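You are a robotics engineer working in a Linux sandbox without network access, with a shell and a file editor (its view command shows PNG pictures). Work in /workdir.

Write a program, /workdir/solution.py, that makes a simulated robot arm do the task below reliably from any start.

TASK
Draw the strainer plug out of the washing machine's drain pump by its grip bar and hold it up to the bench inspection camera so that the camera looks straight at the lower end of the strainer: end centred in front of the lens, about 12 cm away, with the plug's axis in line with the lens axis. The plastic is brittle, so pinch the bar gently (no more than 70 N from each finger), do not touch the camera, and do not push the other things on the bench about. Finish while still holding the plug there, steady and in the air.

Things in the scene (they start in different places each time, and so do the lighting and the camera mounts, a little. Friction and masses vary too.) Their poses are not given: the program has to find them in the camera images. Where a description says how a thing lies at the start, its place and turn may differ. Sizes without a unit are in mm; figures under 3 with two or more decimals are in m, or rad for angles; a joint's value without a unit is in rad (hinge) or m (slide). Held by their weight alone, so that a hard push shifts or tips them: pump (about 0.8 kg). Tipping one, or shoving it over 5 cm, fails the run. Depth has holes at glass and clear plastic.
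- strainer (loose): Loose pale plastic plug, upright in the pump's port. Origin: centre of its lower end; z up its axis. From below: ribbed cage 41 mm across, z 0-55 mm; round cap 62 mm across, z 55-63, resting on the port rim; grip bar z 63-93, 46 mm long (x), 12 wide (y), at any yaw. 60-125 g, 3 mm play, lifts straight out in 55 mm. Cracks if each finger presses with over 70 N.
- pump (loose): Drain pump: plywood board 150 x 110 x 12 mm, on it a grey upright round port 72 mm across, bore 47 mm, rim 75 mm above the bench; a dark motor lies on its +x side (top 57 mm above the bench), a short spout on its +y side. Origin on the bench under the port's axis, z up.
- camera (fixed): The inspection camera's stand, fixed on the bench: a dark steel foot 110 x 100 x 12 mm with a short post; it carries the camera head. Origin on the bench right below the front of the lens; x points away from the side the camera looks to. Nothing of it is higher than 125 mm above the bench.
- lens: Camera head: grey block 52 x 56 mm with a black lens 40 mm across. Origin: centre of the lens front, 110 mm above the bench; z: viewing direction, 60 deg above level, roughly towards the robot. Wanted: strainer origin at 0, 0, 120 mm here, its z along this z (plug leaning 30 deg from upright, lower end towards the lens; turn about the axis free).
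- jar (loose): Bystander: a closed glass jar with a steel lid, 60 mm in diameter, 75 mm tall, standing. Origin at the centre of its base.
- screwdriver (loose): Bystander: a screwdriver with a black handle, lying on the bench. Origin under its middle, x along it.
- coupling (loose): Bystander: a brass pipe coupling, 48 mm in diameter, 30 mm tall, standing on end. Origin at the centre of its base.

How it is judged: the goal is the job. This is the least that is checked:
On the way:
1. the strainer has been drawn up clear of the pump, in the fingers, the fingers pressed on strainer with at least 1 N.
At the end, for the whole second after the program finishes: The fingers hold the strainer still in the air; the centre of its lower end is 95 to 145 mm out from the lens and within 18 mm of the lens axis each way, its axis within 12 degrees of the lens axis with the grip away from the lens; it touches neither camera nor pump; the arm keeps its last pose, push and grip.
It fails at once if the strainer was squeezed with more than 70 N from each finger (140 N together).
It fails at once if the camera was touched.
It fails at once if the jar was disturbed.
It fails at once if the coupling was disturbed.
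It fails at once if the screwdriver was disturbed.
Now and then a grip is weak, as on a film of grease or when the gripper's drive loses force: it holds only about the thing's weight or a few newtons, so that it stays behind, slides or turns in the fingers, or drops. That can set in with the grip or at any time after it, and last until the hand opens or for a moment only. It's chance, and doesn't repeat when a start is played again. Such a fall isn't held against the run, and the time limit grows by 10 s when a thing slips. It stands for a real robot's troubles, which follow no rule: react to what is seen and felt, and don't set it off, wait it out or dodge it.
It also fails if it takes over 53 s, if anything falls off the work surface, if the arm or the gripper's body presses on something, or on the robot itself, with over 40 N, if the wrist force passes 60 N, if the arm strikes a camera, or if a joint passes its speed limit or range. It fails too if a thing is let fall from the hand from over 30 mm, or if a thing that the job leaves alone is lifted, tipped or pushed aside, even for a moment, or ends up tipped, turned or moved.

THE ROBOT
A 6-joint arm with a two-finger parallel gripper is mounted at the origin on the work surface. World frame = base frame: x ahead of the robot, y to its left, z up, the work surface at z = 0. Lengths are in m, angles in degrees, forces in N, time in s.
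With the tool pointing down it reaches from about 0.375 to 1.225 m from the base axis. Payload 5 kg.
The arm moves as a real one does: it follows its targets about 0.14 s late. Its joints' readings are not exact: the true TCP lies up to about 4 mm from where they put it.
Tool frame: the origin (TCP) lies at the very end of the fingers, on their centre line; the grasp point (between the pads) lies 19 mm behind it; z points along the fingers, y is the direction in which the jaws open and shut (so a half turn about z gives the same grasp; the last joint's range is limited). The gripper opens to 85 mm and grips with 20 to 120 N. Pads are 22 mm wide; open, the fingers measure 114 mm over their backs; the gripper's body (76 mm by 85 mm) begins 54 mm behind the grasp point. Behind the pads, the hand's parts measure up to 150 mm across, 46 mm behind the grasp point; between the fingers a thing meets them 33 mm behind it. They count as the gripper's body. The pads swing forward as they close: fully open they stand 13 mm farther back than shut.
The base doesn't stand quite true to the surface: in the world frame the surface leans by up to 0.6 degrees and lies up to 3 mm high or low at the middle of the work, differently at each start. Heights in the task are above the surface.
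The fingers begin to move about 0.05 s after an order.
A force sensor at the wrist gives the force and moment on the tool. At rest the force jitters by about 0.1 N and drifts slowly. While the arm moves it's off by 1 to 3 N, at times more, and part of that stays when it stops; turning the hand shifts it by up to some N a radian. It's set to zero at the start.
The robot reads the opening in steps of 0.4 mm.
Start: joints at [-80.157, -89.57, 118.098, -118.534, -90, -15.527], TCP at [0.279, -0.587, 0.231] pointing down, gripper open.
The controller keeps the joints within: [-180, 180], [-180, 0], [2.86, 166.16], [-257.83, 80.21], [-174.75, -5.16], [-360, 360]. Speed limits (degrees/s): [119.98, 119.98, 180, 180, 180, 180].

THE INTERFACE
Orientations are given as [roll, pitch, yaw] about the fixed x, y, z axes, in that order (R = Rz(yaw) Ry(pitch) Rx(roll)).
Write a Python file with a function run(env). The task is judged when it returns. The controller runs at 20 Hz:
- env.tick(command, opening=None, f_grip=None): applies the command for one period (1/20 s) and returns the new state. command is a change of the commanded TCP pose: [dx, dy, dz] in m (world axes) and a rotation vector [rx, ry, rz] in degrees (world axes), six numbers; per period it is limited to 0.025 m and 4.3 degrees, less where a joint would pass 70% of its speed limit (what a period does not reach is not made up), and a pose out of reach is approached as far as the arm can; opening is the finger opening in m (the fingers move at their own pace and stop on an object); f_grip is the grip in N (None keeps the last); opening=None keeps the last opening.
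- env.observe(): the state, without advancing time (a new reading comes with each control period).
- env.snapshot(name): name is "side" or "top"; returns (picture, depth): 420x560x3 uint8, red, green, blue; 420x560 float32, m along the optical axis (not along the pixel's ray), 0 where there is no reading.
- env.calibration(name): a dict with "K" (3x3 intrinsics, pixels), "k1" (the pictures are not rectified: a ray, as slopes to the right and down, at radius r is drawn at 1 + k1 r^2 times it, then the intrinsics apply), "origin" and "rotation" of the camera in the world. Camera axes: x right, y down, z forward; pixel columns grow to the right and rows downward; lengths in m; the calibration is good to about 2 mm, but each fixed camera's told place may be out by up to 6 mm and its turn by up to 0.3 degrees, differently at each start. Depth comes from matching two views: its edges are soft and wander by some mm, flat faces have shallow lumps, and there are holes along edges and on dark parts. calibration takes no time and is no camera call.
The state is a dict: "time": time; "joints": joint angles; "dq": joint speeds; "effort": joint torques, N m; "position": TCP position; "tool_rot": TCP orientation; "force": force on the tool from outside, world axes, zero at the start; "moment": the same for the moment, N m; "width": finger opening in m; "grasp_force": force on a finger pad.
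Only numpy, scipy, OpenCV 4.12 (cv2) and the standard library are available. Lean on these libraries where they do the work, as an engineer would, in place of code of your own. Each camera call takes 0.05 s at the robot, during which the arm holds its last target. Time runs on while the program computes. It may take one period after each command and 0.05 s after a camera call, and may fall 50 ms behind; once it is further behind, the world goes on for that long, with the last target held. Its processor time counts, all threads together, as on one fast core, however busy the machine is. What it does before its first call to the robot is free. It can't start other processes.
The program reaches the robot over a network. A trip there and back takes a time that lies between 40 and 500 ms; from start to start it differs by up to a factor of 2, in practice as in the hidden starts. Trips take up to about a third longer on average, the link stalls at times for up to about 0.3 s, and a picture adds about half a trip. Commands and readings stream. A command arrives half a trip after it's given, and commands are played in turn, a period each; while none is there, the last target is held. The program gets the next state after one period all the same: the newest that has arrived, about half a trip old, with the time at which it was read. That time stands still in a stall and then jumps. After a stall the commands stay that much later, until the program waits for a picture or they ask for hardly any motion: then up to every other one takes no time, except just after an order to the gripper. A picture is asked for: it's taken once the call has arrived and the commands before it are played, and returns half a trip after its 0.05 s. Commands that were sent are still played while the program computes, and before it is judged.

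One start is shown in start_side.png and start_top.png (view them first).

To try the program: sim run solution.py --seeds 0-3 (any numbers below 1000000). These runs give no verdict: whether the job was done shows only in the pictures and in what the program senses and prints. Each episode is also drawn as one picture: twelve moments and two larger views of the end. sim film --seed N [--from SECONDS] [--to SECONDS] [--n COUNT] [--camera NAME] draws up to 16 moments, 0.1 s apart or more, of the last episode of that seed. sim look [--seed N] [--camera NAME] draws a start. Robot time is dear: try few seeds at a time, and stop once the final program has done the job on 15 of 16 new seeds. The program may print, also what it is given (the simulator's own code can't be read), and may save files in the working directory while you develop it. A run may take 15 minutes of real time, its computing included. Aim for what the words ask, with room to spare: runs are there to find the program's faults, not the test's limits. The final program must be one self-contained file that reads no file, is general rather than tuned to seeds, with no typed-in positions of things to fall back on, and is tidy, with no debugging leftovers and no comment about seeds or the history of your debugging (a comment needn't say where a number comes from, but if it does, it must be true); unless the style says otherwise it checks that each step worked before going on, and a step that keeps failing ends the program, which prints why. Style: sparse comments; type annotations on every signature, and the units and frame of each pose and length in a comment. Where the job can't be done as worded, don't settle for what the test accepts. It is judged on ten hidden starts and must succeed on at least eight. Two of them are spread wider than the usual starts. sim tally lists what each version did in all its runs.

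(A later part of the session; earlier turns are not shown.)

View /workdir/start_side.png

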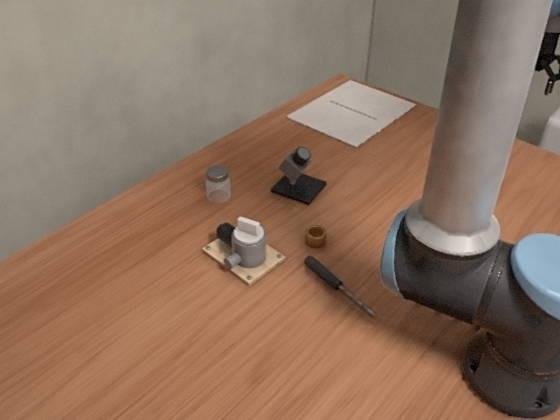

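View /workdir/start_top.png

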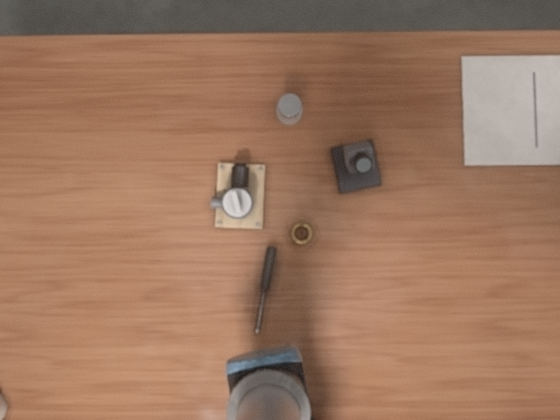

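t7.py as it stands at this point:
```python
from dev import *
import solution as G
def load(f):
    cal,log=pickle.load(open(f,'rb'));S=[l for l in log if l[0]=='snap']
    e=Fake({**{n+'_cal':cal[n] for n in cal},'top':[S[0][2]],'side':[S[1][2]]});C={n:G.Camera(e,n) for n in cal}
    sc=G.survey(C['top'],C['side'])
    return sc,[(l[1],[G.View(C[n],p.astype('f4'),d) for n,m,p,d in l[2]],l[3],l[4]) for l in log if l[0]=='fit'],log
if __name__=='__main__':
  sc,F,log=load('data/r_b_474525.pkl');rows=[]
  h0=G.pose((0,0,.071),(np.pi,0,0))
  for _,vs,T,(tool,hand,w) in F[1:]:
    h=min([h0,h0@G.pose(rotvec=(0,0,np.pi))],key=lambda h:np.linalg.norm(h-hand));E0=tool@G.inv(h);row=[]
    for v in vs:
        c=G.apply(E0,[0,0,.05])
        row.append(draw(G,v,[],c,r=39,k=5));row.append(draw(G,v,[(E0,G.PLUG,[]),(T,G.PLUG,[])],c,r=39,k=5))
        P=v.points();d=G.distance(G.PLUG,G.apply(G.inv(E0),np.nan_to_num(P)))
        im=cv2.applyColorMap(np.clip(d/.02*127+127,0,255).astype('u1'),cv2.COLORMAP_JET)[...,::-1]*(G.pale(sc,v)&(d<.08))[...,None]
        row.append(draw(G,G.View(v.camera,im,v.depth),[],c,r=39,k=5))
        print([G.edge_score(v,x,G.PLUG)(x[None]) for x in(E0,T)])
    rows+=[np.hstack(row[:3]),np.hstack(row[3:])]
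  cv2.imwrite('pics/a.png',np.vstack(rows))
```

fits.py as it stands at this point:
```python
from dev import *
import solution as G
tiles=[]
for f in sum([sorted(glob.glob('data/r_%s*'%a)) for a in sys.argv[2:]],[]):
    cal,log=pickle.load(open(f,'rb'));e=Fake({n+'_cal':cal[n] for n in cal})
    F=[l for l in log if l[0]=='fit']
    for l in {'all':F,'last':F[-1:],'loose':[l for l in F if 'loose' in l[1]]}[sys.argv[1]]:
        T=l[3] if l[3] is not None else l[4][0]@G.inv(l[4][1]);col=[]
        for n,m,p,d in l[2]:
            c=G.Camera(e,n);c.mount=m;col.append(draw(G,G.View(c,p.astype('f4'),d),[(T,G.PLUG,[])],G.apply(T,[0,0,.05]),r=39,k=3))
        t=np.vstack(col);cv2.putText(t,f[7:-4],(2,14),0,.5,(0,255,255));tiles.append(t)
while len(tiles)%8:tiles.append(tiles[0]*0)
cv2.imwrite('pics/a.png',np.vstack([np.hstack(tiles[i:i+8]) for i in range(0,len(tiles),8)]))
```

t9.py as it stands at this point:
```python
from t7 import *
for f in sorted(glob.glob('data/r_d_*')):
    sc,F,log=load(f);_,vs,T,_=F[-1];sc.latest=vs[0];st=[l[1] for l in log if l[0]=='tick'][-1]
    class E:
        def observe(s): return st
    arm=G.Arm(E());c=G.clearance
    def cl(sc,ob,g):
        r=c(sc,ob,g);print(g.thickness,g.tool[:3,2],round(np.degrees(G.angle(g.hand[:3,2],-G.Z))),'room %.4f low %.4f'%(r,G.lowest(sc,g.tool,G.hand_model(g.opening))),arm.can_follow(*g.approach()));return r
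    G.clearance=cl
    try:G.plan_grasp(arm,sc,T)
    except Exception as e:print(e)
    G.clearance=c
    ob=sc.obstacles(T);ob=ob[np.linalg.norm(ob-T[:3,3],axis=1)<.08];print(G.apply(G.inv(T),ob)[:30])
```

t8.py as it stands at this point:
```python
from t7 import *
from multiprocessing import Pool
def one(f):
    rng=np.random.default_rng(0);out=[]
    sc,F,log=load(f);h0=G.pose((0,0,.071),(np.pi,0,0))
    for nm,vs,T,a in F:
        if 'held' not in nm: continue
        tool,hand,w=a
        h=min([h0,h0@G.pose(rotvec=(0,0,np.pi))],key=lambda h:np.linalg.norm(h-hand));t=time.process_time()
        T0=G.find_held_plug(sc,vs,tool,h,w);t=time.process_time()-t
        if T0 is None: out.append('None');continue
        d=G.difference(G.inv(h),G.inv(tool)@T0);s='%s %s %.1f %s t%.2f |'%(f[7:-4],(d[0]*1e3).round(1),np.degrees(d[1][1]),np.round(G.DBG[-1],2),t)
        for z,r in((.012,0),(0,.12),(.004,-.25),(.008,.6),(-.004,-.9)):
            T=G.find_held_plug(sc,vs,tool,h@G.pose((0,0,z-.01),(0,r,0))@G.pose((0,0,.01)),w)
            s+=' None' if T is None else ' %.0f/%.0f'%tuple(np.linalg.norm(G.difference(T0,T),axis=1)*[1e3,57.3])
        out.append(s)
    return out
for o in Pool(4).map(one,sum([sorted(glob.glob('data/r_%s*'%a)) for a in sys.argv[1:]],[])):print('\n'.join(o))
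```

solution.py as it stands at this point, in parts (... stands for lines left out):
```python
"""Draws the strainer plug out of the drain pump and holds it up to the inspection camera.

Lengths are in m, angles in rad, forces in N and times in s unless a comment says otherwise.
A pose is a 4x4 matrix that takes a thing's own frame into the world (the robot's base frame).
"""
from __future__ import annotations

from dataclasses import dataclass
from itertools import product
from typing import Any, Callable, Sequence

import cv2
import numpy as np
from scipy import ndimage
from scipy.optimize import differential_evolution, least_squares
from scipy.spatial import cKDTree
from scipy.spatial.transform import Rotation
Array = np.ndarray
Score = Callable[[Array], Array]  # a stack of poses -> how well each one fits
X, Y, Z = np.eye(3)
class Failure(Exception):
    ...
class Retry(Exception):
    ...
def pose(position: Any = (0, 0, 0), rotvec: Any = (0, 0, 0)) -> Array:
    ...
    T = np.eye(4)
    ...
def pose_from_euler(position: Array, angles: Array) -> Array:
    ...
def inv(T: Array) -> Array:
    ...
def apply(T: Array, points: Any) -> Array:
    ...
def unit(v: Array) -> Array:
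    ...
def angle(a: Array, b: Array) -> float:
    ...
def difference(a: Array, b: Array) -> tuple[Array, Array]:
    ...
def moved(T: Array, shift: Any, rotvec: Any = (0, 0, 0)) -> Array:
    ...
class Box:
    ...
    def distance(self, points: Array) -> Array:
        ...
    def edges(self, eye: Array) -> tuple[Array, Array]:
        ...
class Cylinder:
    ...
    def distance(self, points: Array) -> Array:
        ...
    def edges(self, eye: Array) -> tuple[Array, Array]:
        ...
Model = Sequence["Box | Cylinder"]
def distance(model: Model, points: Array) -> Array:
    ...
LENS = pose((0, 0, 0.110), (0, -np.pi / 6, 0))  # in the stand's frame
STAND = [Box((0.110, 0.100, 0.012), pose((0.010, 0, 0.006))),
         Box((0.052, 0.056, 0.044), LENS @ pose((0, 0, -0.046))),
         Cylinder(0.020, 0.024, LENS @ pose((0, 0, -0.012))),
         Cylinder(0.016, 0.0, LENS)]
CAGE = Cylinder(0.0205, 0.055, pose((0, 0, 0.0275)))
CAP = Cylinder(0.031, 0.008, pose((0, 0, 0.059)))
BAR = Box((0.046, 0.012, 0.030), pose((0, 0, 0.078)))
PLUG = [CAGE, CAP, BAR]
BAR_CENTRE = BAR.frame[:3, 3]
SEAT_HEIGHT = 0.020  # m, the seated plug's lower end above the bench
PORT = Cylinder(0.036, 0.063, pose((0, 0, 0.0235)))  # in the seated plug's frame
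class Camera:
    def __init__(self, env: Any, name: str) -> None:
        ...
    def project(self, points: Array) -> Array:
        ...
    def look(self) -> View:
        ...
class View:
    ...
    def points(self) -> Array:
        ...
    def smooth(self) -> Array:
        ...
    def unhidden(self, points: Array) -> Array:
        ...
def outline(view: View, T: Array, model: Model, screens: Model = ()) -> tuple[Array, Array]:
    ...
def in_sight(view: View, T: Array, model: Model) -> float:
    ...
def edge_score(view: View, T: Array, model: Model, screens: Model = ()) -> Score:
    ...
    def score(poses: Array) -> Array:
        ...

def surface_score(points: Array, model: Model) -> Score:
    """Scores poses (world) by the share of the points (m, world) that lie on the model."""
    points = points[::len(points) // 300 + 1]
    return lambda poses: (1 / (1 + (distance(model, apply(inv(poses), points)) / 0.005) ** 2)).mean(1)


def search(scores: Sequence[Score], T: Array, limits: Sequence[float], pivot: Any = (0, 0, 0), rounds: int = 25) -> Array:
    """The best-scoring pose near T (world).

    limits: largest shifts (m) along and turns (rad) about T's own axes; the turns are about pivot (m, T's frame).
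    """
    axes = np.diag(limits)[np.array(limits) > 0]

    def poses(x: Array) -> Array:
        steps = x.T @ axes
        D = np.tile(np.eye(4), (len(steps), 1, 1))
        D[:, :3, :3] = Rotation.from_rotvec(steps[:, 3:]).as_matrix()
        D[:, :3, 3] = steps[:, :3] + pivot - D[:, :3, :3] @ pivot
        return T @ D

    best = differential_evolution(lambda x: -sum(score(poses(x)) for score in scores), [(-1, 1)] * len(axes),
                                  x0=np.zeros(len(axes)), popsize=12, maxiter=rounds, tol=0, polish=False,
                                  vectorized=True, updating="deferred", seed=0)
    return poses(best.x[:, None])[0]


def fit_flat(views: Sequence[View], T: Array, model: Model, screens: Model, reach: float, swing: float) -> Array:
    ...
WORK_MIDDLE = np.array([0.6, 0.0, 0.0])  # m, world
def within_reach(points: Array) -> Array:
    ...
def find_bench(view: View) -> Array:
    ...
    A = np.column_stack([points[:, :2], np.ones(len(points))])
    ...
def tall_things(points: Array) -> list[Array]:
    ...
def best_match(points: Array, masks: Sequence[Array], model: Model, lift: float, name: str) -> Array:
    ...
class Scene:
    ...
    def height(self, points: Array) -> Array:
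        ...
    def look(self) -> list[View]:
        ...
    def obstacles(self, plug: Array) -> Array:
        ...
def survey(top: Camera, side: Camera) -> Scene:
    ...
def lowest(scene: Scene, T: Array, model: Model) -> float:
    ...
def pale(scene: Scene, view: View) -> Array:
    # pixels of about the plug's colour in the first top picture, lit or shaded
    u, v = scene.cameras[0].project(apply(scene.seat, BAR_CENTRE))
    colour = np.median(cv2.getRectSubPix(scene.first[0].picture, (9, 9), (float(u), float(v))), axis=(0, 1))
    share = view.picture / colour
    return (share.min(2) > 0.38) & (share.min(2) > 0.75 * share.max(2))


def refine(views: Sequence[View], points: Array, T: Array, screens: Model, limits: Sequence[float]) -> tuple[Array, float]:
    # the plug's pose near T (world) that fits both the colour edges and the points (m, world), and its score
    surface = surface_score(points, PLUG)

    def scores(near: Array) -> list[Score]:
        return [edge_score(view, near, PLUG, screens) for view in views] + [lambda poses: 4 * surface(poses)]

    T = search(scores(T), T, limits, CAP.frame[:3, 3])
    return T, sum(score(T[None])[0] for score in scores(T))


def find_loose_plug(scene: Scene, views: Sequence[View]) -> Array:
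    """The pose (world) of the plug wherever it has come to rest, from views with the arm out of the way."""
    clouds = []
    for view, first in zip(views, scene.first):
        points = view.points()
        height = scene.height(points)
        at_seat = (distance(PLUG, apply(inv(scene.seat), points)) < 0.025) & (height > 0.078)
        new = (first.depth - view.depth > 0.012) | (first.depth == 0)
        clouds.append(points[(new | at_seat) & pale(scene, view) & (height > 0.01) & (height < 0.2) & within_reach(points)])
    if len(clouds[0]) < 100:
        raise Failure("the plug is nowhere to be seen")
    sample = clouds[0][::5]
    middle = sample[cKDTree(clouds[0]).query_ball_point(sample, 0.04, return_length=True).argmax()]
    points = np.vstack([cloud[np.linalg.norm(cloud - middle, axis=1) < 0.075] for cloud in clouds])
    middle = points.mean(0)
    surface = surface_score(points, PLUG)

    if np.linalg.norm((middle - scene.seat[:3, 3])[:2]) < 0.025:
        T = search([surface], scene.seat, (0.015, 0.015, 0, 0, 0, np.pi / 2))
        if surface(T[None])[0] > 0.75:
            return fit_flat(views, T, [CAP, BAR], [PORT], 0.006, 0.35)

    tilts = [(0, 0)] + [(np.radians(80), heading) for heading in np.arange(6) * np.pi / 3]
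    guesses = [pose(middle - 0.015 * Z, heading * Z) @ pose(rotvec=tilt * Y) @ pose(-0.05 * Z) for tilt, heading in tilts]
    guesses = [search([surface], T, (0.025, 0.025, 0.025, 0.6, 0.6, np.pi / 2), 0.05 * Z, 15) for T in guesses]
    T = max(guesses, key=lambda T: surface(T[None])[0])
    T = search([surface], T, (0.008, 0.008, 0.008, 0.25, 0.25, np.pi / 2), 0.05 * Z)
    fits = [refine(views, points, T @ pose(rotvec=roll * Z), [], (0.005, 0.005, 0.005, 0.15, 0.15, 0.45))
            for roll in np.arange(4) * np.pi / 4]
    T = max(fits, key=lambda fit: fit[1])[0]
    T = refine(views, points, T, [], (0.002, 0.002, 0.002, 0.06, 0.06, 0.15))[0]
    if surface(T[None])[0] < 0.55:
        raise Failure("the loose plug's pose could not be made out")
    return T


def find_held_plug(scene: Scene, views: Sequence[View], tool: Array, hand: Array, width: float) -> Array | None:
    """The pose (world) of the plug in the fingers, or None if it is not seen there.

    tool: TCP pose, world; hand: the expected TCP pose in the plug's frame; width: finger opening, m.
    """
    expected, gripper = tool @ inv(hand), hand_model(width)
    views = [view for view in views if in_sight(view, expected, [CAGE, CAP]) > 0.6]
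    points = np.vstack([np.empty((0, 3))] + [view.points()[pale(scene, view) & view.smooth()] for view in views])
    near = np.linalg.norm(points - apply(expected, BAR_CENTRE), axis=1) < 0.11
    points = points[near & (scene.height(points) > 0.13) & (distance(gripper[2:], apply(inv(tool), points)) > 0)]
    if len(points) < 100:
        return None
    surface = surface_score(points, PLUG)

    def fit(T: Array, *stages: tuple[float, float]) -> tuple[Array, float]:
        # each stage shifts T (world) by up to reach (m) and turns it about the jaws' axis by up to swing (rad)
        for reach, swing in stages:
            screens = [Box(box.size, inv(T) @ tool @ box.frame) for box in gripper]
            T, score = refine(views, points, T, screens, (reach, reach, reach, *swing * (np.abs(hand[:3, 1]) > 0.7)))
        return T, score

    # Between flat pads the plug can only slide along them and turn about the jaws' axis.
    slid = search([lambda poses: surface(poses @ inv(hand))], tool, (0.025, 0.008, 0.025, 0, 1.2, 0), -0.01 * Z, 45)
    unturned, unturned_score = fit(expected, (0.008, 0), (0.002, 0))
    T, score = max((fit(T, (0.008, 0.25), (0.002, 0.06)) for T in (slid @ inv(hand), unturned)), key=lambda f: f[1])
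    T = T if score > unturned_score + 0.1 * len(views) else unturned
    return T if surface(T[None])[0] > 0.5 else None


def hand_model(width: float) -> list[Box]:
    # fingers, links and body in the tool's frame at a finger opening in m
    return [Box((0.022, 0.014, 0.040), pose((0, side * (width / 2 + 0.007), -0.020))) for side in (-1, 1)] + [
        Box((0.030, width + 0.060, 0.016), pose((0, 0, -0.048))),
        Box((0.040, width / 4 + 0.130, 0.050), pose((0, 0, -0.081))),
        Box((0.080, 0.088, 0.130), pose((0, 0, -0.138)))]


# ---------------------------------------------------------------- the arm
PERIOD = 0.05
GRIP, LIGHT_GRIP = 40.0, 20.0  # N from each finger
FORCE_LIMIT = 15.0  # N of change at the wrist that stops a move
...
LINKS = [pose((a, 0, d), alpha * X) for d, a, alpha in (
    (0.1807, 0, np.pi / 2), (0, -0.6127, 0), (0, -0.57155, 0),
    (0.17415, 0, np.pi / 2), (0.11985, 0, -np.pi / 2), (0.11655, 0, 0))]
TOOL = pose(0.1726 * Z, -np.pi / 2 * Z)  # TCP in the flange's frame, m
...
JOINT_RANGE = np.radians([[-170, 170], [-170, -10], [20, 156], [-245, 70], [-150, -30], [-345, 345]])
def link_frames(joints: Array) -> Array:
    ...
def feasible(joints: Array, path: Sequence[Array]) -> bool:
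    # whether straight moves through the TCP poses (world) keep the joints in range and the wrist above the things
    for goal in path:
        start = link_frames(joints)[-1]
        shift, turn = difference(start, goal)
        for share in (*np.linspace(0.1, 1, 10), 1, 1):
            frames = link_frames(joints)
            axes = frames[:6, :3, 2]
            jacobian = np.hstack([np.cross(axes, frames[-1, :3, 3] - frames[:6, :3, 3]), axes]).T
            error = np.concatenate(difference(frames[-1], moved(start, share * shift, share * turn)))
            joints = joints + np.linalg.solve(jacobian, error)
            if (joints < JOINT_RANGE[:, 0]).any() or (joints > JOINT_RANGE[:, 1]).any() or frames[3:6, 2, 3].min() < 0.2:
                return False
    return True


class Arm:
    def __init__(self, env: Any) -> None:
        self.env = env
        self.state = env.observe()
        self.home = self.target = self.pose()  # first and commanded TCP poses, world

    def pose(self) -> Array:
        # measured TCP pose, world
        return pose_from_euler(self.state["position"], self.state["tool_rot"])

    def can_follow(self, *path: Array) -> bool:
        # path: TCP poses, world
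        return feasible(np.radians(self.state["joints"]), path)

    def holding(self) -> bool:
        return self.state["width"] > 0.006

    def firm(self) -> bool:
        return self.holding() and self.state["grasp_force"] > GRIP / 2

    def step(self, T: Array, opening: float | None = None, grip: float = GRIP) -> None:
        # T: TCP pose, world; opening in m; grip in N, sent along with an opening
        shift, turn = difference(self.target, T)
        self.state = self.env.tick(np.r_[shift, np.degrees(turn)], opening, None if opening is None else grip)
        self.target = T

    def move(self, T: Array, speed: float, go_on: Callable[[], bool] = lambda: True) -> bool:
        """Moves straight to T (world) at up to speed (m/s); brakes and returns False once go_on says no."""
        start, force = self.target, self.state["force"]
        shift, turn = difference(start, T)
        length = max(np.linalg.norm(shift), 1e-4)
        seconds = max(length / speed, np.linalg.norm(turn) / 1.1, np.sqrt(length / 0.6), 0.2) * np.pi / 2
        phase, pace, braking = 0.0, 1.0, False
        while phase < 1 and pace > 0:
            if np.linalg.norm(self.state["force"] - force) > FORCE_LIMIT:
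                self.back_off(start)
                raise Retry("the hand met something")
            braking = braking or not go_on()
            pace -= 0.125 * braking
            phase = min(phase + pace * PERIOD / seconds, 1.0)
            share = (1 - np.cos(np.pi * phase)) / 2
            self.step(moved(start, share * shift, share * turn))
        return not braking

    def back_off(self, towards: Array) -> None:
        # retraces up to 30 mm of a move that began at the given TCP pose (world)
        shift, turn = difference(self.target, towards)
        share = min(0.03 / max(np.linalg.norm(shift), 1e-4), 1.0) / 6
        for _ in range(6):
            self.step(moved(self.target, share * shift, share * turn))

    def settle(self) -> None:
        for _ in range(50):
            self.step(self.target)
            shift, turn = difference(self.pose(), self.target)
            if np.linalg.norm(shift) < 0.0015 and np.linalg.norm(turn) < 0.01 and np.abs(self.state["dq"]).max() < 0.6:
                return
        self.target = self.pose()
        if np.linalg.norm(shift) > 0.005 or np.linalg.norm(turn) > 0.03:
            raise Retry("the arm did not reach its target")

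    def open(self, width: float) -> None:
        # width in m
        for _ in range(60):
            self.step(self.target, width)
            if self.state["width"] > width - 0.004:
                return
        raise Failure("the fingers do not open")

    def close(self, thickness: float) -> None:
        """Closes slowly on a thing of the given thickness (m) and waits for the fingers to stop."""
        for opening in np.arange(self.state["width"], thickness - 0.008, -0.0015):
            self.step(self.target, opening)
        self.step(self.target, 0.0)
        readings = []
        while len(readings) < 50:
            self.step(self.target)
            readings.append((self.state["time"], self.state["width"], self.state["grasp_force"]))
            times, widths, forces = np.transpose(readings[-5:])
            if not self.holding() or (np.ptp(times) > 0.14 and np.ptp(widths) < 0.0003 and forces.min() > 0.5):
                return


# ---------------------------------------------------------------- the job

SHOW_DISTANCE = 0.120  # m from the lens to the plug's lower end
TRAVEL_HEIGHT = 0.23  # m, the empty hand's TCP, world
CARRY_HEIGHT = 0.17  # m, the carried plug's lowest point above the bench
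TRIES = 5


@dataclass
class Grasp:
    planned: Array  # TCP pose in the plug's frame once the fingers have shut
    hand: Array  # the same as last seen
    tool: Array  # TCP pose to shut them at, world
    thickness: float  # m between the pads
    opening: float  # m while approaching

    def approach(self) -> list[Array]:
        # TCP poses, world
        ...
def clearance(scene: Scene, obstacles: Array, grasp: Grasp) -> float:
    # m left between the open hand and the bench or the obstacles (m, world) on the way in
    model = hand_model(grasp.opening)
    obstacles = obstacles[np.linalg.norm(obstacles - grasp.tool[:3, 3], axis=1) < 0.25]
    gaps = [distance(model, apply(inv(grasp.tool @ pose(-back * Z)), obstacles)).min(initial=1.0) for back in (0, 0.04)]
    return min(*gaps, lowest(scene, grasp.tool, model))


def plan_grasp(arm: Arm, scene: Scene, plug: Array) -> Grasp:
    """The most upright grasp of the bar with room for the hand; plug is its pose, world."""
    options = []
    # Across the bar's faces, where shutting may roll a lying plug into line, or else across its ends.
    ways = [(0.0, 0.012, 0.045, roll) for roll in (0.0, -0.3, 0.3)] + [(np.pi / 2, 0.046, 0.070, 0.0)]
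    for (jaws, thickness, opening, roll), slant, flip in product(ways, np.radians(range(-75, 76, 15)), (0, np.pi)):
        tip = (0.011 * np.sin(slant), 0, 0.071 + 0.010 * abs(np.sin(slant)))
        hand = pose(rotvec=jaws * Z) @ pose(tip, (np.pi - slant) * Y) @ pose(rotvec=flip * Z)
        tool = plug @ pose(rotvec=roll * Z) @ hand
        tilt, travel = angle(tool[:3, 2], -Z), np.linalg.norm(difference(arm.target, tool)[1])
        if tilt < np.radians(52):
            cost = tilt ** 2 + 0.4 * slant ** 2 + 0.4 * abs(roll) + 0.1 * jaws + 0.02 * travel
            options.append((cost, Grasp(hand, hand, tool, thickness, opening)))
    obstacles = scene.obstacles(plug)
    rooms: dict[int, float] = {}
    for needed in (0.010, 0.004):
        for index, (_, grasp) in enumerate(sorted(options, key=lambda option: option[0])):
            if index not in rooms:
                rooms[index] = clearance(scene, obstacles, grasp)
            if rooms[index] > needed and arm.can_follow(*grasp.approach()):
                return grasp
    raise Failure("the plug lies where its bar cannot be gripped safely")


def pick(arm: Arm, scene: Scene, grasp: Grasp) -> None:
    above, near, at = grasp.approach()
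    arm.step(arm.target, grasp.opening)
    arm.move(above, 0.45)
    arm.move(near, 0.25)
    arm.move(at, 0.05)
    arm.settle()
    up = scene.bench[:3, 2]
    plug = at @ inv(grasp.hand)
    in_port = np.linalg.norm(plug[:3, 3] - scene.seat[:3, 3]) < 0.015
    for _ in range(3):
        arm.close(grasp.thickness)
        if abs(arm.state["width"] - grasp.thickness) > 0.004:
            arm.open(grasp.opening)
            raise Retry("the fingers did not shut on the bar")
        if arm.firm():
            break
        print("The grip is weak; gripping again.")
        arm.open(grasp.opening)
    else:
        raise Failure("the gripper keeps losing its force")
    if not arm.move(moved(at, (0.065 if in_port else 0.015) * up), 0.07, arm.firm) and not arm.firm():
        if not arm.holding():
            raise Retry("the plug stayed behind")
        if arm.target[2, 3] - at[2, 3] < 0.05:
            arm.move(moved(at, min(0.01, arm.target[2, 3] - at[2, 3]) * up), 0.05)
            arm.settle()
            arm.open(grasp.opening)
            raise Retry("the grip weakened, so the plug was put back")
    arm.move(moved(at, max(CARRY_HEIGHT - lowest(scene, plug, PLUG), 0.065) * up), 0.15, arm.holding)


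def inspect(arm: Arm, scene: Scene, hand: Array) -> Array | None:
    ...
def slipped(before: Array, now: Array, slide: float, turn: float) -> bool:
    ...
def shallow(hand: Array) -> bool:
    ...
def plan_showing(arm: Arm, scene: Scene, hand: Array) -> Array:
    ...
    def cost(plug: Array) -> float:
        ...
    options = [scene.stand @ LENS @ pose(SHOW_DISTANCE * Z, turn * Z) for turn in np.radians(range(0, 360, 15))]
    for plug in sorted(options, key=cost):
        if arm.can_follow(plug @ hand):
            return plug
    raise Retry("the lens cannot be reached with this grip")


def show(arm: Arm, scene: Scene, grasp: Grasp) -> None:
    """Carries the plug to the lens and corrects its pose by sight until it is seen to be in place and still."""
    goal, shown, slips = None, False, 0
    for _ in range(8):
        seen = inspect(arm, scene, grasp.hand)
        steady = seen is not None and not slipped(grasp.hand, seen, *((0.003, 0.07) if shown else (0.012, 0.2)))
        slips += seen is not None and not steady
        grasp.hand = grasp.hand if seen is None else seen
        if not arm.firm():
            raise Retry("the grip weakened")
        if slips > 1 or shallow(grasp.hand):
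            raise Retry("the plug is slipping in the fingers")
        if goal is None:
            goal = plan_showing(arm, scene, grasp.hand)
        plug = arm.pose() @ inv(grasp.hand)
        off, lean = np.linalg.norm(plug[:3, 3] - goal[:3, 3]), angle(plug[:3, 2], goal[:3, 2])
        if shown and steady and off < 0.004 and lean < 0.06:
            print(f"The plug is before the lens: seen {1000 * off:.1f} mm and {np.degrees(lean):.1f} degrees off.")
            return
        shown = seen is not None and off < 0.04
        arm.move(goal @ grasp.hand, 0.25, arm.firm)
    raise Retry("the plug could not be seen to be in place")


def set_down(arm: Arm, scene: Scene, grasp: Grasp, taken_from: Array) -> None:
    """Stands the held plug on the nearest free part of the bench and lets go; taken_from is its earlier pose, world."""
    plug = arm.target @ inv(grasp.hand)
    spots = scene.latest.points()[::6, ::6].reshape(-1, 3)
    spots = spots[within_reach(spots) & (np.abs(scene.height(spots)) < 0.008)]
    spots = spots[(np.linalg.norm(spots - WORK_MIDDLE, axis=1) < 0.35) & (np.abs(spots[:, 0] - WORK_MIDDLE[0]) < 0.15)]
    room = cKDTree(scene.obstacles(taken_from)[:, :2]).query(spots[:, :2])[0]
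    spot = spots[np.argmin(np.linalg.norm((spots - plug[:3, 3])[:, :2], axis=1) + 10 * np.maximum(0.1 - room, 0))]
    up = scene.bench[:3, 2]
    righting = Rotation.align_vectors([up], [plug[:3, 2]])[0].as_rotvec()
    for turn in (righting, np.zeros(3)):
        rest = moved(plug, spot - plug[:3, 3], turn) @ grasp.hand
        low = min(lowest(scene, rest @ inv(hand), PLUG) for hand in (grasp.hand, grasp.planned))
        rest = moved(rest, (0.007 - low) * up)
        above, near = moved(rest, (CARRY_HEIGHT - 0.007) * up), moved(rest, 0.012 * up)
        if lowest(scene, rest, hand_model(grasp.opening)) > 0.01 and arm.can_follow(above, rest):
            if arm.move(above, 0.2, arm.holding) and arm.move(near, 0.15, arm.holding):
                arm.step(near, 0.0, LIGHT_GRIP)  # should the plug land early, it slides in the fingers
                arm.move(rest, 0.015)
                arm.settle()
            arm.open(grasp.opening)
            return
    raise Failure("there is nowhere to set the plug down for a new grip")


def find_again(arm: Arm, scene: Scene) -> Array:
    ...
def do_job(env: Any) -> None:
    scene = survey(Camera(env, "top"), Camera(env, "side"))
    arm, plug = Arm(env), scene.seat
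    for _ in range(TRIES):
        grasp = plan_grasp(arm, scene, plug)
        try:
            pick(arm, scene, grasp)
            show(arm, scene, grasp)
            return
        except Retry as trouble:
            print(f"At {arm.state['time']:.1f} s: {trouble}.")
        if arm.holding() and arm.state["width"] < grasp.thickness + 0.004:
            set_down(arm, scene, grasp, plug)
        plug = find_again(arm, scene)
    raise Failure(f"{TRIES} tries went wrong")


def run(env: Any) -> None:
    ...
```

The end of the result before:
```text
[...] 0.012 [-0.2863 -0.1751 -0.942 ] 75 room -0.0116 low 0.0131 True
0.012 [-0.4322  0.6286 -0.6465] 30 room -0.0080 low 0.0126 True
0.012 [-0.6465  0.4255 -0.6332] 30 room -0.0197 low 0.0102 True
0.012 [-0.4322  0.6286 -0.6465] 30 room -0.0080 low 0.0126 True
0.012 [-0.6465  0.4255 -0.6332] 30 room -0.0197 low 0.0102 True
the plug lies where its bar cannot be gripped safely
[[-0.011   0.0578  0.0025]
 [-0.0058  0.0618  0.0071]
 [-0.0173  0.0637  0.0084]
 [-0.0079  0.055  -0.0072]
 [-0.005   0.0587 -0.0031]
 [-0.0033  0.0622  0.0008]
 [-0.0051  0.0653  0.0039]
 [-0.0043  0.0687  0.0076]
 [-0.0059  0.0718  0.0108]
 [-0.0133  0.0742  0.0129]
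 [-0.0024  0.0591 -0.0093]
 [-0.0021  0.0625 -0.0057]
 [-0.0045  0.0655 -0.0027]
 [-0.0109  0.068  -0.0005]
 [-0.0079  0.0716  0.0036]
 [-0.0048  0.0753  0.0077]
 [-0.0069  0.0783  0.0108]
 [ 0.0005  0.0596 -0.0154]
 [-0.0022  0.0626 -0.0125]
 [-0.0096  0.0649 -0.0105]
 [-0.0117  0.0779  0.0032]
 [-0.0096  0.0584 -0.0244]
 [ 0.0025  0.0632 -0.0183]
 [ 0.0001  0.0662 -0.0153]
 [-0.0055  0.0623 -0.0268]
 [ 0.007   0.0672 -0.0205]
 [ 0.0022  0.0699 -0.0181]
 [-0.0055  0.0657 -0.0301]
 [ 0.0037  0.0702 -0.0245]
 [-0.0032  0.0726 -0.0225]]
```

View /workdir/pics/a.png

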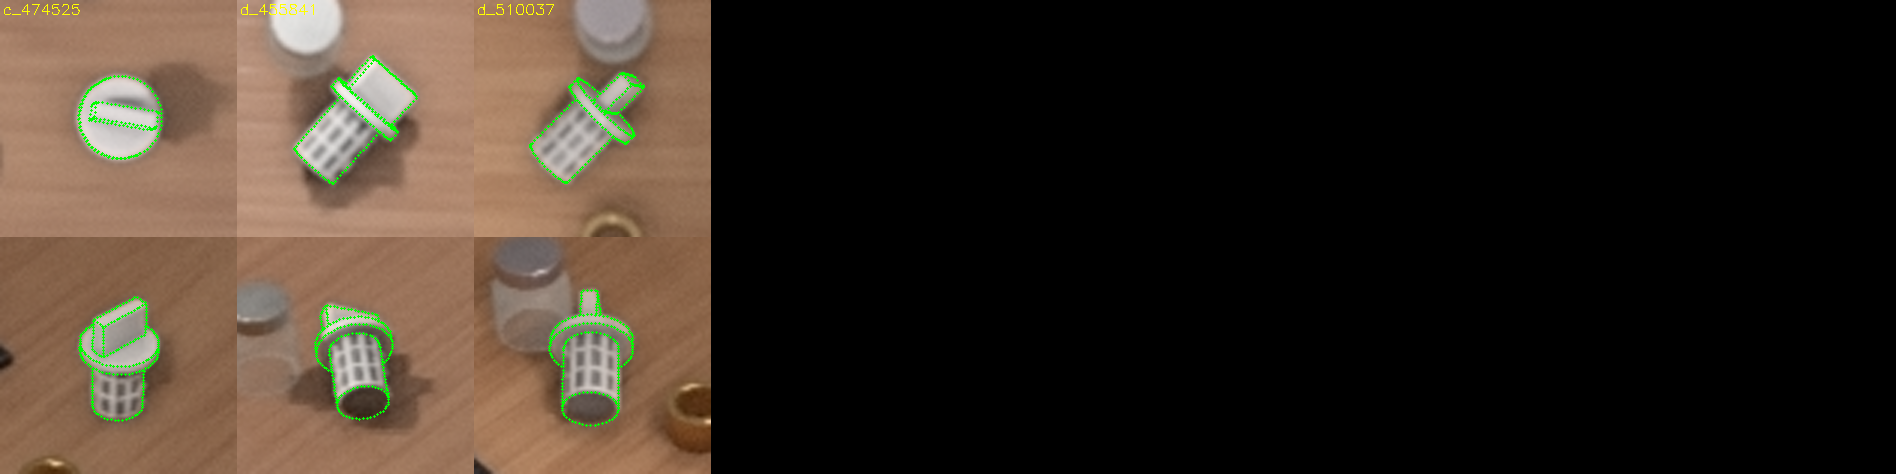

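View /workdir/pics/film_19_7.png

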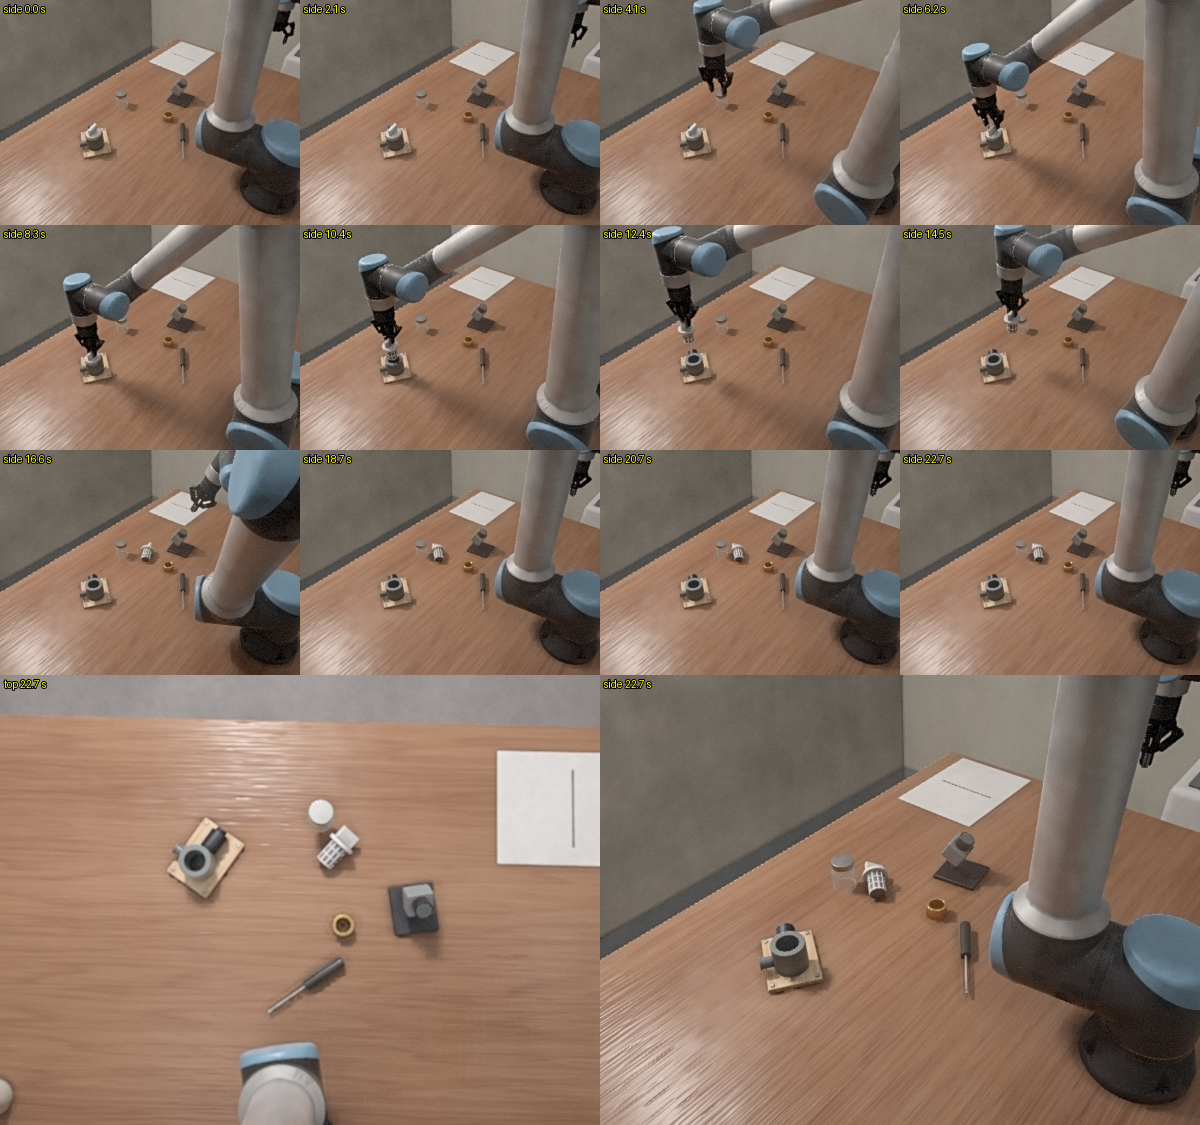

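```bash
cd /workdir; python3 - <<'E'
s=open('solution.py').read()
def rep(a,b,new):
    global s
    i=s.index(a);j=s.index(b,i);s=s[:i]+new+s[j:]
rep("def search(","    axes = np.diag",'''def search(scores: Sequence[Score], T: Array, limits: Sequence[float], frame: Array = np.eye(4), rounds: int = 25) -> Array:
    """The best-scoring pose near T (world).

    limits: the largest shifts (m) along and turns (rad) about the axes of frame, a pose in T's frame.
    """
''')
s=s.replace('''        D[:, :3, 3] = steps[:, :3] + pivot - D[:, :3, :3] @ pivot
        return T @ D''','''        D[:, :3, 3] = steps[:, :3]
        return T @ frame @ D @ inv(frame)''')
rep("def refine(","def find_loose_plug",'''def refine(views: Sequence[View], surface: Score, T: Array, limits: Sequence[float], frame: Array,
           screens: Model = ()) -> tuple[Array, float]:
    # the plug's pose near T (world) that fits both the colour edges and the depth, and its score; see search
    def scores(near: Array) -> list[Score]:
        return [edge_score(view, near, PLUG, screens) for view in views] + [lambda poses: 4 * surface(poses)]

    T = search(scores(T), T, limits, frame, 20)
    return T, sum(score(T[None])[0] for score in scores(T))


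''')
rep("    guesses = [search(","    if surface(T[None])[0] < 0.55",'''    guesses = [search([surface], T, (0.025, 0.025, 0.025, 0.6, 0.6, np.pi / 2), CAP.frame, 15) for T in guesses]
    T = max(guesses, key=lambda T: surface(T[None])[0])
    T = search([surface], T, (0.008, 0.008, 0.008, 0.25, 0.25, np.pi / 2), CAP.frame)
    fits = [refine(views, surface, T @ pose(rotvec=roll * Z), (0.005, 0.005, 0.005, 0.15, 0.15, 0.45), CAP.frame)
            for roll in np.arange(4) * np.pi / 4]
    T = max(fits, key=lambda fit: fit[1])[0]
    T = refine(views, surface, T, (0.002, 0.002, 0.002, 0.06, 0.06, 0.15), CAP.frame)[0]
''')
rep("    def fit(T: Array, *stages","def hand_model",'''    def fit(T: Array, *stages: tuple[float, float]) -> tuple[Array, float]:
        # each stage shifts T (world) by up to reach (m) and turns it about the jaws' axis by up to swing (rad)
        for reach, swing in stages:
            screens = [Box(box.size, inv(T) @ tool @ box.frame) for box in gripper]
            frame = moved(inv(T) @ tool, CAP.frame[:3, 3] - apply(inv(T), tool[:3, 3]))
            T, score = refine(views, surface, T, (reach, reach, reach, 0, swing, 0), frame, screens)
        return T, score

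    # Between flat pads the plug can only slide along them and turn about the jaws' axis.
    slid = search([surface], expected, (0.025, 0.008, 0.025, 0, 1.2, 0), hand @ pose(-0.01 * Z), 45)
    unturned, unturned_score = fit(expected, (0.008, 0), (0.002, 0))
    T, score = max((fit(T, (0.008, 0.25), (0.002, 0.06)) for T in (slid, unturned)), key=lambda result: result[1])
    T = T if score > unturned_score + 0.12 * len(views) else unturned
    if surface(T[None])[0] < 0.5:
        raise Retry("the plug's pose in the fingers cannot be made out")
    return T


''')
s=s.replace("or None if it is not seen there.","or None if too little of it is in sight.")
s=s.replace('''    opening: float  # m while approaching
''','''    opening: float  # m while approaching
    by_bar: bool
    cost: float
''')
rep("def plan_grasp(","def pick(",'''def grasp_options(plug: Array) -> list[Grasp]:
    # plug: its pose, world
    options = []

    def add(hand: Array, roll: float, thickness: float, opening: float, by_bar: bool, cost: float) -> None:
        # hand: TCP pose in the plug's frame; shutting rolls the plug by roll (rad); thickness and opening in m
        tool = plug @ pose(rotvec=roll * Z) @ hand
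        tilt = angle(tool[:3, 2], -Z)
        if tilt < np.radians(50):
            options.append(Grasp(hand, hand, tool, thickness, opening, by_bar, cost + tilt ** 2))

    lying = angle(plug[:3, 2], Z) > 0.8
    for slant in np.radians(range(-90, 91, 15)):
        hand = pose((0.011 * np.sin(slant), 0, 0.071 + 0.011 * abs(np.sin(slant))), (np.pi - slant) * Y)
        # Across the bar's faces, which rolls a lying plug into line, or across its ends, which friction holds askew.
        for roll in (0.0, -0.3, 0.3) if lying else (0.0,):
            add(hand, roll, 0.012, 0.040 if lying else 0.045, True, 0.4 * slant ** 2 + 0.4 * abs(roll))
        for skew in (0.0, -0.2, 0.2, -0.4, 0.4) if lying else (0.0,):
            across = pose(rotvec=(np.pi / 2 + skew) * Z) @ hand
            add(across, 0.0, 0.047, 0.068, True, 0.4 * slant ** 2 + 0.4 * abs(skew) + 0.15)
    for roll, along in product(np.radians(range(0, 360, 15)), (0.030, 0.015)):
        add(pose(rotvec=roll * Z) @ pose((0.011, 0, along), np.pi / 2 * Y), 0.0, 0.041, 0.062, False, 0.03 - along)
    return sorted(options, key=lambda grasp: grasp.cost)


def plan_grasp(arm: Arm, scene: Scene, plug: Array) -> Grasp:
    """The most upright grasp of the bar with room for the hand, or else one of the cage; plug is its pose, world."""
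    options, obstacles = grasp_options(plug), scene.obstacles(plug)
    room = cache(lambda index: clearance(scene, obstacles, options[index]))
    half_turn = pose(rotvec=np.pi * Z)
    for by_bar, needed in ((True, 0.012), (True, 0.007), (False, 0.007), (True, 0.003), (False, 0.003)):
        for index, grasp in enumerate(options):
            if grasp.by_bar == by_bar and room(index) > needed:
                hand = grasp.hand @ half_turn
                twins = [grasp, replace(grasp, planned=hand, hand=hand, tool=grasp.tool @ half_turn)]
                for twin in sorted(twins, key=lambda twin: np.linalg.norm(difference(arm.target, twin.tool)[1])):
                    if arm.can_follow(*twin.approach()):
                        return twin
    raise Failure("the plug lies where it cannot be gripped safely")


''')
s=s.replace("from dataclasses import dataclass\n","from dataclasses import dataclass, replace\nfrom functools import cache\n")
s=s.replace("did not shut on the bar","did not shut on the plug as planned")
rep("def show(","def set_down(",'''def show(arm: Arm, scene: Scene, grasp: Grasp) -> None:
    """Carries the plug to the lens and corrects its pose by sight until it is seen to be in place and still."""
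    goal, at_lens, slips = None, False, 0
    for _ in range(8):
        late = arm.state["time"] > LATE
        seen = None if late and goal is None else inspect(arm, scene, grasp.hand)
        # From place to place the cameras and the arm disagree by some mm, so only looks at one place compare closely.
        steady = seen is None or not slipped(grasp.hand, seen, *((0.004, 0.09) if at_lens else (0.012, 0.2)))
        slips += not steady
        grasp.hand = grasp.hand if seen is None else seen
        if not arm.firm():
            raise Retry("the grip weakened")
        if not late and (slips > 1 or shallow(grasp.hand)):
            raise Retry("the plug is slipping in the fingers")
        if goal is None:
            goal = plan_showing(arm, scene, grasp.hand)
        plug = arm.pose() @ inv(grasp.hand)
        off, lean = np.linalg.norm(plug[:3, 3] - goal[:3, 3]), angle(plug[:3, 2], goal[:3, 2])
        if steady and (at_lens or late) and off < (0.008 if late else 0.004) and lean < 0.07:
            print("The plug is before the lens, " + ("by feel only: the cameras do not see it." if seen is None else
                  f"seen {1000 * off:.1f} mm and {np.degrees(lean):.1f} degrees off."))
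            return
        at_lens = off < 0.04
        arm.move(goal @ grasp.hand, 0.25, arm.firm)
    raise Retry("the plug could not be brought into place")


''')
s=s.replace("TRIES = 5\n","TRIES = 5\nLATE = 47.0  # s, after which looks that only confirm are left out\n")
s=s.replace("    for turn in (righting, np.zeros(3)):","    for turn in [righting] * grasp.by_bar + [np.zeros(3)]:")
s=s.replace('"""Stands the held plug on the nearest free part of the bench and lets go; taken_from is its earlier pose, world."""','"""Puts the held plug, upright if it can, on the nearest free spot; taken_from is its earlier pose, world."""')
s=s.replace('''            show(arm, scene, grasp)
            return
''','''            if grasp.by_bar:
                return show(arm, scene, grasp)
            print("There is no room at the bar; moving the plug to a free spot first.")
''')
open('solution.py','w').write(s)
E
cat > t9.py <<'E'
from t7 import *
for f in sorted(glob.glob('data/r_d_*')):
    sc,F,log=load(f);_,vs,T,_=F[-1];sc.latest=vs[0];st=[l[1] for l in log if l[0]=='tick'][-1]
    class E:
        def observe(s): return st
    arm=G.Arm(E());t=time.process_time();T2=G.find_loose_plug(sc,vs);print(G.difference(T,T2),time.process_time()-t);t=time.process_time()
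    g=G.plan_grasp(arm,sc,T);print(g.thickness,g.tool[:3,2],G.clearance(sc,sc.obstacles(T),g),time.process_time()-t)
    print(max(G.clearance(sc,sc.obstacles(T),g) for g in G.grasp_options(T) if g.by_bar))
E
export OMP_NUM_THREADS=1; python3 t9.py; sed -i "s/,np.round(G.DBG\[-1\],2),t)/,'',t)/; s/            T=G.find_held_plug(sc,vs,tool,h@\(.*\)$/            try:T=G.find_held_plug(sc,vs,tool,h@\1\n            except G.Retry:T=None/" t8.py; python3 t8.py b_
```

```text
(array([0.0002, 0.0002, 0.0001]), array([ 0.1147, -0.0939,  0.0188])) 1.2020756070000003
0.041 [ 0.0947 -0.2204 -0.9708] 0.0044812672596073085 0.1388820100000001
0.002379795817673608
(array([-0.0003, -0.0005,  0.0001]), array([-2.1394,  2.1905, -0.6208])) 1.2362808359999997
0.041 [ 0.1049 -0.1749 -0.979 ] 0.010376974742942132 0.08057042300000017
0.0009689879874143796
b_455841 [ 0.8 -2.9 -0.9] -0.0  t0.50 | 1/0 0/0 1/1 1/1 1/1
b_455841 [ 0.5 -0.5 -1.5] -0.0  t0.74 | 1/0 1/1 1/1 1/1 0/1
b_455841 [ 0.6 -0.5 -0.8] 0.0  t0.83 | 1/0 0/0 0/0 1/1 0/0
b_472441 [ 1.8  2.6 -0.7] -0.0  t0.56 | 2/2 2/2 2/2 2/2 2/2
b_472441 [ 3.   1.1 -1.6] -0.0  t0.66 | 1/0 2/2 2/2 2/2 9/5
b_472441 [ 1.9  1.4 -1.6] -0.0  t0.71 | 0/0 1/1 1/1 0/0 2/1
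b_474525 [-3.2  2.  -2.7] -0.0  t0.51 | 0/0 1/2 1/2 1/2 1/2
b_474525 [-1.5  0.1 -1.3] 0.0  t0.72 | 1/0 0/0 0/0 0/0 0/0
b_474525 [-1.8  0.4 -0.6] -0.0  t0.68 | 1/0 1/1 1/1 1/1 3/0
b_482216 [ 0.9 -5.1 -0.7] -0.0  t0.64 | 2/0 1/2 13/14 1/2 None
b_482216 [-4.2 -5.2 -0. ] -0.0  t0.67 | 2/0 1/1 1/1 1/1 1/1
b_482216 [-3.8 -5.1  1.4] -0.0  t0.78 | 0/0 0/0 0/0 0/0 0/0

b_510037 [-0.5  2.6 -3.3] -0.0  t0.54 | 0/0 1/2 1/2 1/2 1/3
b_510037 [-0.7 -1.   0.3] -0.0  t0.69 | 1/1 1/1 1/1 1/1 1/1
b_510037 [-0.6 -1.1  0.2] -0.0  t0.68 | 0/0 0/0 0/0 0/0 0/0
```

```bash
cd /workdir; (cat solution.py rec.py fault.py; echo "TAG='e';MODE='drop';DELAY=2.0") > try.py; sim run try.py --seeds 6,7,9,10; python3 fits.py all e_
```

View /workdir/pics/a.png

```text
seed 6: stopped at 53.00 s: out of time (53.0 s, 4.02 s of it while the program computed)
  peaks (forces smoothed over 0.04 s; joint_speed as a share of its limit): {'wrist_N': 3.15, 'joint_speed': 0.52}
  printed:
      0.0 survey (array([ 0.599, -0.244,  0.021]), array([0.669, 0.227, 0.   ]), -6)
      0.9 plan_grasp (0.012, 'tool', array([-0.005, -0.001, -1.   ]), 'slant', 0, 'room', np.float64(0.03))
      9.7 find_held_plug (array([ 0.1,  2. , -2.7]), array([ 0.,  0., -0.]))
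    At 14.1 s: the plug fell out of the fingers.
      17.8 find_loose_plug (array([0.627, 0.093, 0.02 ]), 'axis', array([ 0.7  , -0.687,  0.197]), 'bar', array([ 0.13 , -0.148, -0.98 ]), 'low', np.float64(-0.0007))
      17.8 plan_grasp (0.041, 'tool', array([ 0.13 , -0.148, -0.98 ]), 'slant', 90, 'room', np.float64(0.012))
    There is no room at the bar; moving the plug to a free spot first.
      38.7 find_loose_plug (array([0.508, 0.169, 0.02 ]), 'axis', array([ 0.697, -0.685,  0.213]), 'bar', array([ 0.122, -0.179, -0.976]), 'low', np.float64(-0.0013))
      38.7 plan_grasp (0.012, 'tool', array([-0.242,  0.188, -0.952]), 'slant', 60, 'room', np.float64(0.02))
    log 510037 (52.8833, 0.011194, 39.3) max pad 41.3
seed 7: ran (22.77 s, 2.99 s of it while the program computed)
  peaks (forces smoothed over 0.04 s; joint_speed as a share of its limit): {'wrist_N': 2.71, 'joint_speed': 0.45}
  printed:
      0.0 survey (array([0.632, 0.242, 0.021]), array([ 0.536, -0.243, -0.003]), 9)
      1.3 plan_grasp (0.012, 'tool', array([ 0.007,  0.007, -1.   ]), 'slant', 0, 'room', np.float64(0.029))
      11.6 find_held_plug (array([-0.5, -1.1, -2. ]), array([ 0., -0., -0.]))
    At 16.5 s: the plug fell out of the fingers.
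      18.5 find_loose_plug (array([ 0.648, -0.048,  0.016]), 'axis', array([ 0.569, -0.797,  0.203]), 'bar', array([-0.321, -0.442, -0.837]), 'low', np.float64(-0.0023))
    Stopped: the plug lies where it cannot be gripped safely.
    log 455841 (18.5083, 0.0, 0.0) max pad 41.3
seed 9: stopped at 53.00 s: out of time (53.0 s, 4.17 s of it while the program computed)
  peaks (forces smoothed over 0.04 s; joint_speed as a share of its limit): {'wrist_N': 8.52, 'joint_speed': 0.59}
  printed:
      0.0 survey (array([0.565, 0.213, 0.017]), array([ 0.669, -0.15 , -0.003]), 13)
      1.2 plan_grasp (0.012, 'tool', array([-0.008, -0.002, -1.   ]), 'slant', 0, 'room', np.float64(0.026))
      10.9 find_held_plug (array([ 0.6, -4.9, -1.2]), array([0., 0., 0.]))
    At 15.1 s: the plug fell out of the fingers.
      17.3 find_loose_plug (array([ 0.557, -0.203,  0.018]), 'axis', array([-0.513, -0.828,  0.226]), 'bar', array([ 0.494, -0.5  , -0.711]), 'low', np.float64(0.0))
      17.3 plan_grasp (0.041, 'tool', array([-0.147, -0.174, -0.974]), 'slant', 90, 'room', np.float64(0.012))
    There is no room at the bar; moving the plug to a free spot first.
      35.9 find_loose_plug (array([ 0.638, -0.315,  0.014]), 'axis', array([-0.513, -0.826,  0.235]), 'bar', array([ 0.388, -0.467, -0.794]), 'low', np.float64(-0.0035))
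      35.9 plan_grasp (0.041, 'tool', array([-0.047, -0.247, -0.968]), 'slant', 90, 'room', np.float64(0.006))
    There is no room at the bar; moving the plug to a free spot first.
    log 482216 (52.8917, 0.062146, 0.0) max pad 40.4
seed 10: ran (41.05 s, 4.29 s of it while the program computed)
  peaks (forces smoothed over 0.04 s; joint_speed as a share of its limit): {'wrist_N': 2.42, 'joint_speed': 0.45}
  printed:
      0.0 survey (array([ 0.596, -0.306,  0.017]), array([0.612, 0.213, 0.001]), 10)
      1.3 plan_grasp (0.012, 'tool', array([-0.008,  0.006, -1.   ]), 'slant', 0, 'room', np.float64(0.029))
      9.8 find_held_plug (array([ 5.7, -1.3,  2.1]), array([ 0., -0.,  0.]))
    At 14.5 s: the plug fell out of the fingers.
      17.6 find_loose_plug (array([0.612, 0.094, 0.018]), 'axis', array([0.923, 0.326, 0.203]), 'bar', array([ 0.317, -0.945,  0.075]), 'low', np.float64(-0.0015))
      17.6 plan_grasp (0.047, 'tool', array([-0.5  , -0.234, -0.834]), 'slant', 45, 'room', np.float64(0.009))
      30.1 find_held_plug (array([1.5, 0.7, 2. ]), array([ 0.,  0., -0.]))
      36.2 find_held_plug (array([-1.8,  3.3, -1.2]), array([ 0., -0., -0.]))
      38.2 find_held_plug (array([-1.8, -1.5, -0.4]), array([ 0. , -1.4,  0. ]))
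    The plug is before the lens, seen 2.3 mm and 1.4 degrees off.
    log 508861 (39.5417, 0.044776, 40.8) max pad 41.1
seed 6 drawn, picture: /workdir/pics/film_23_6.png
seed 7 drawn, picture: /workdir/pics/film_23_7.png
seed 9 drawn, picture: /workdir/pics/film_23_9.png
seed 10 drawn, picture: /workdir/pics/film_23_10.png
4 run
```

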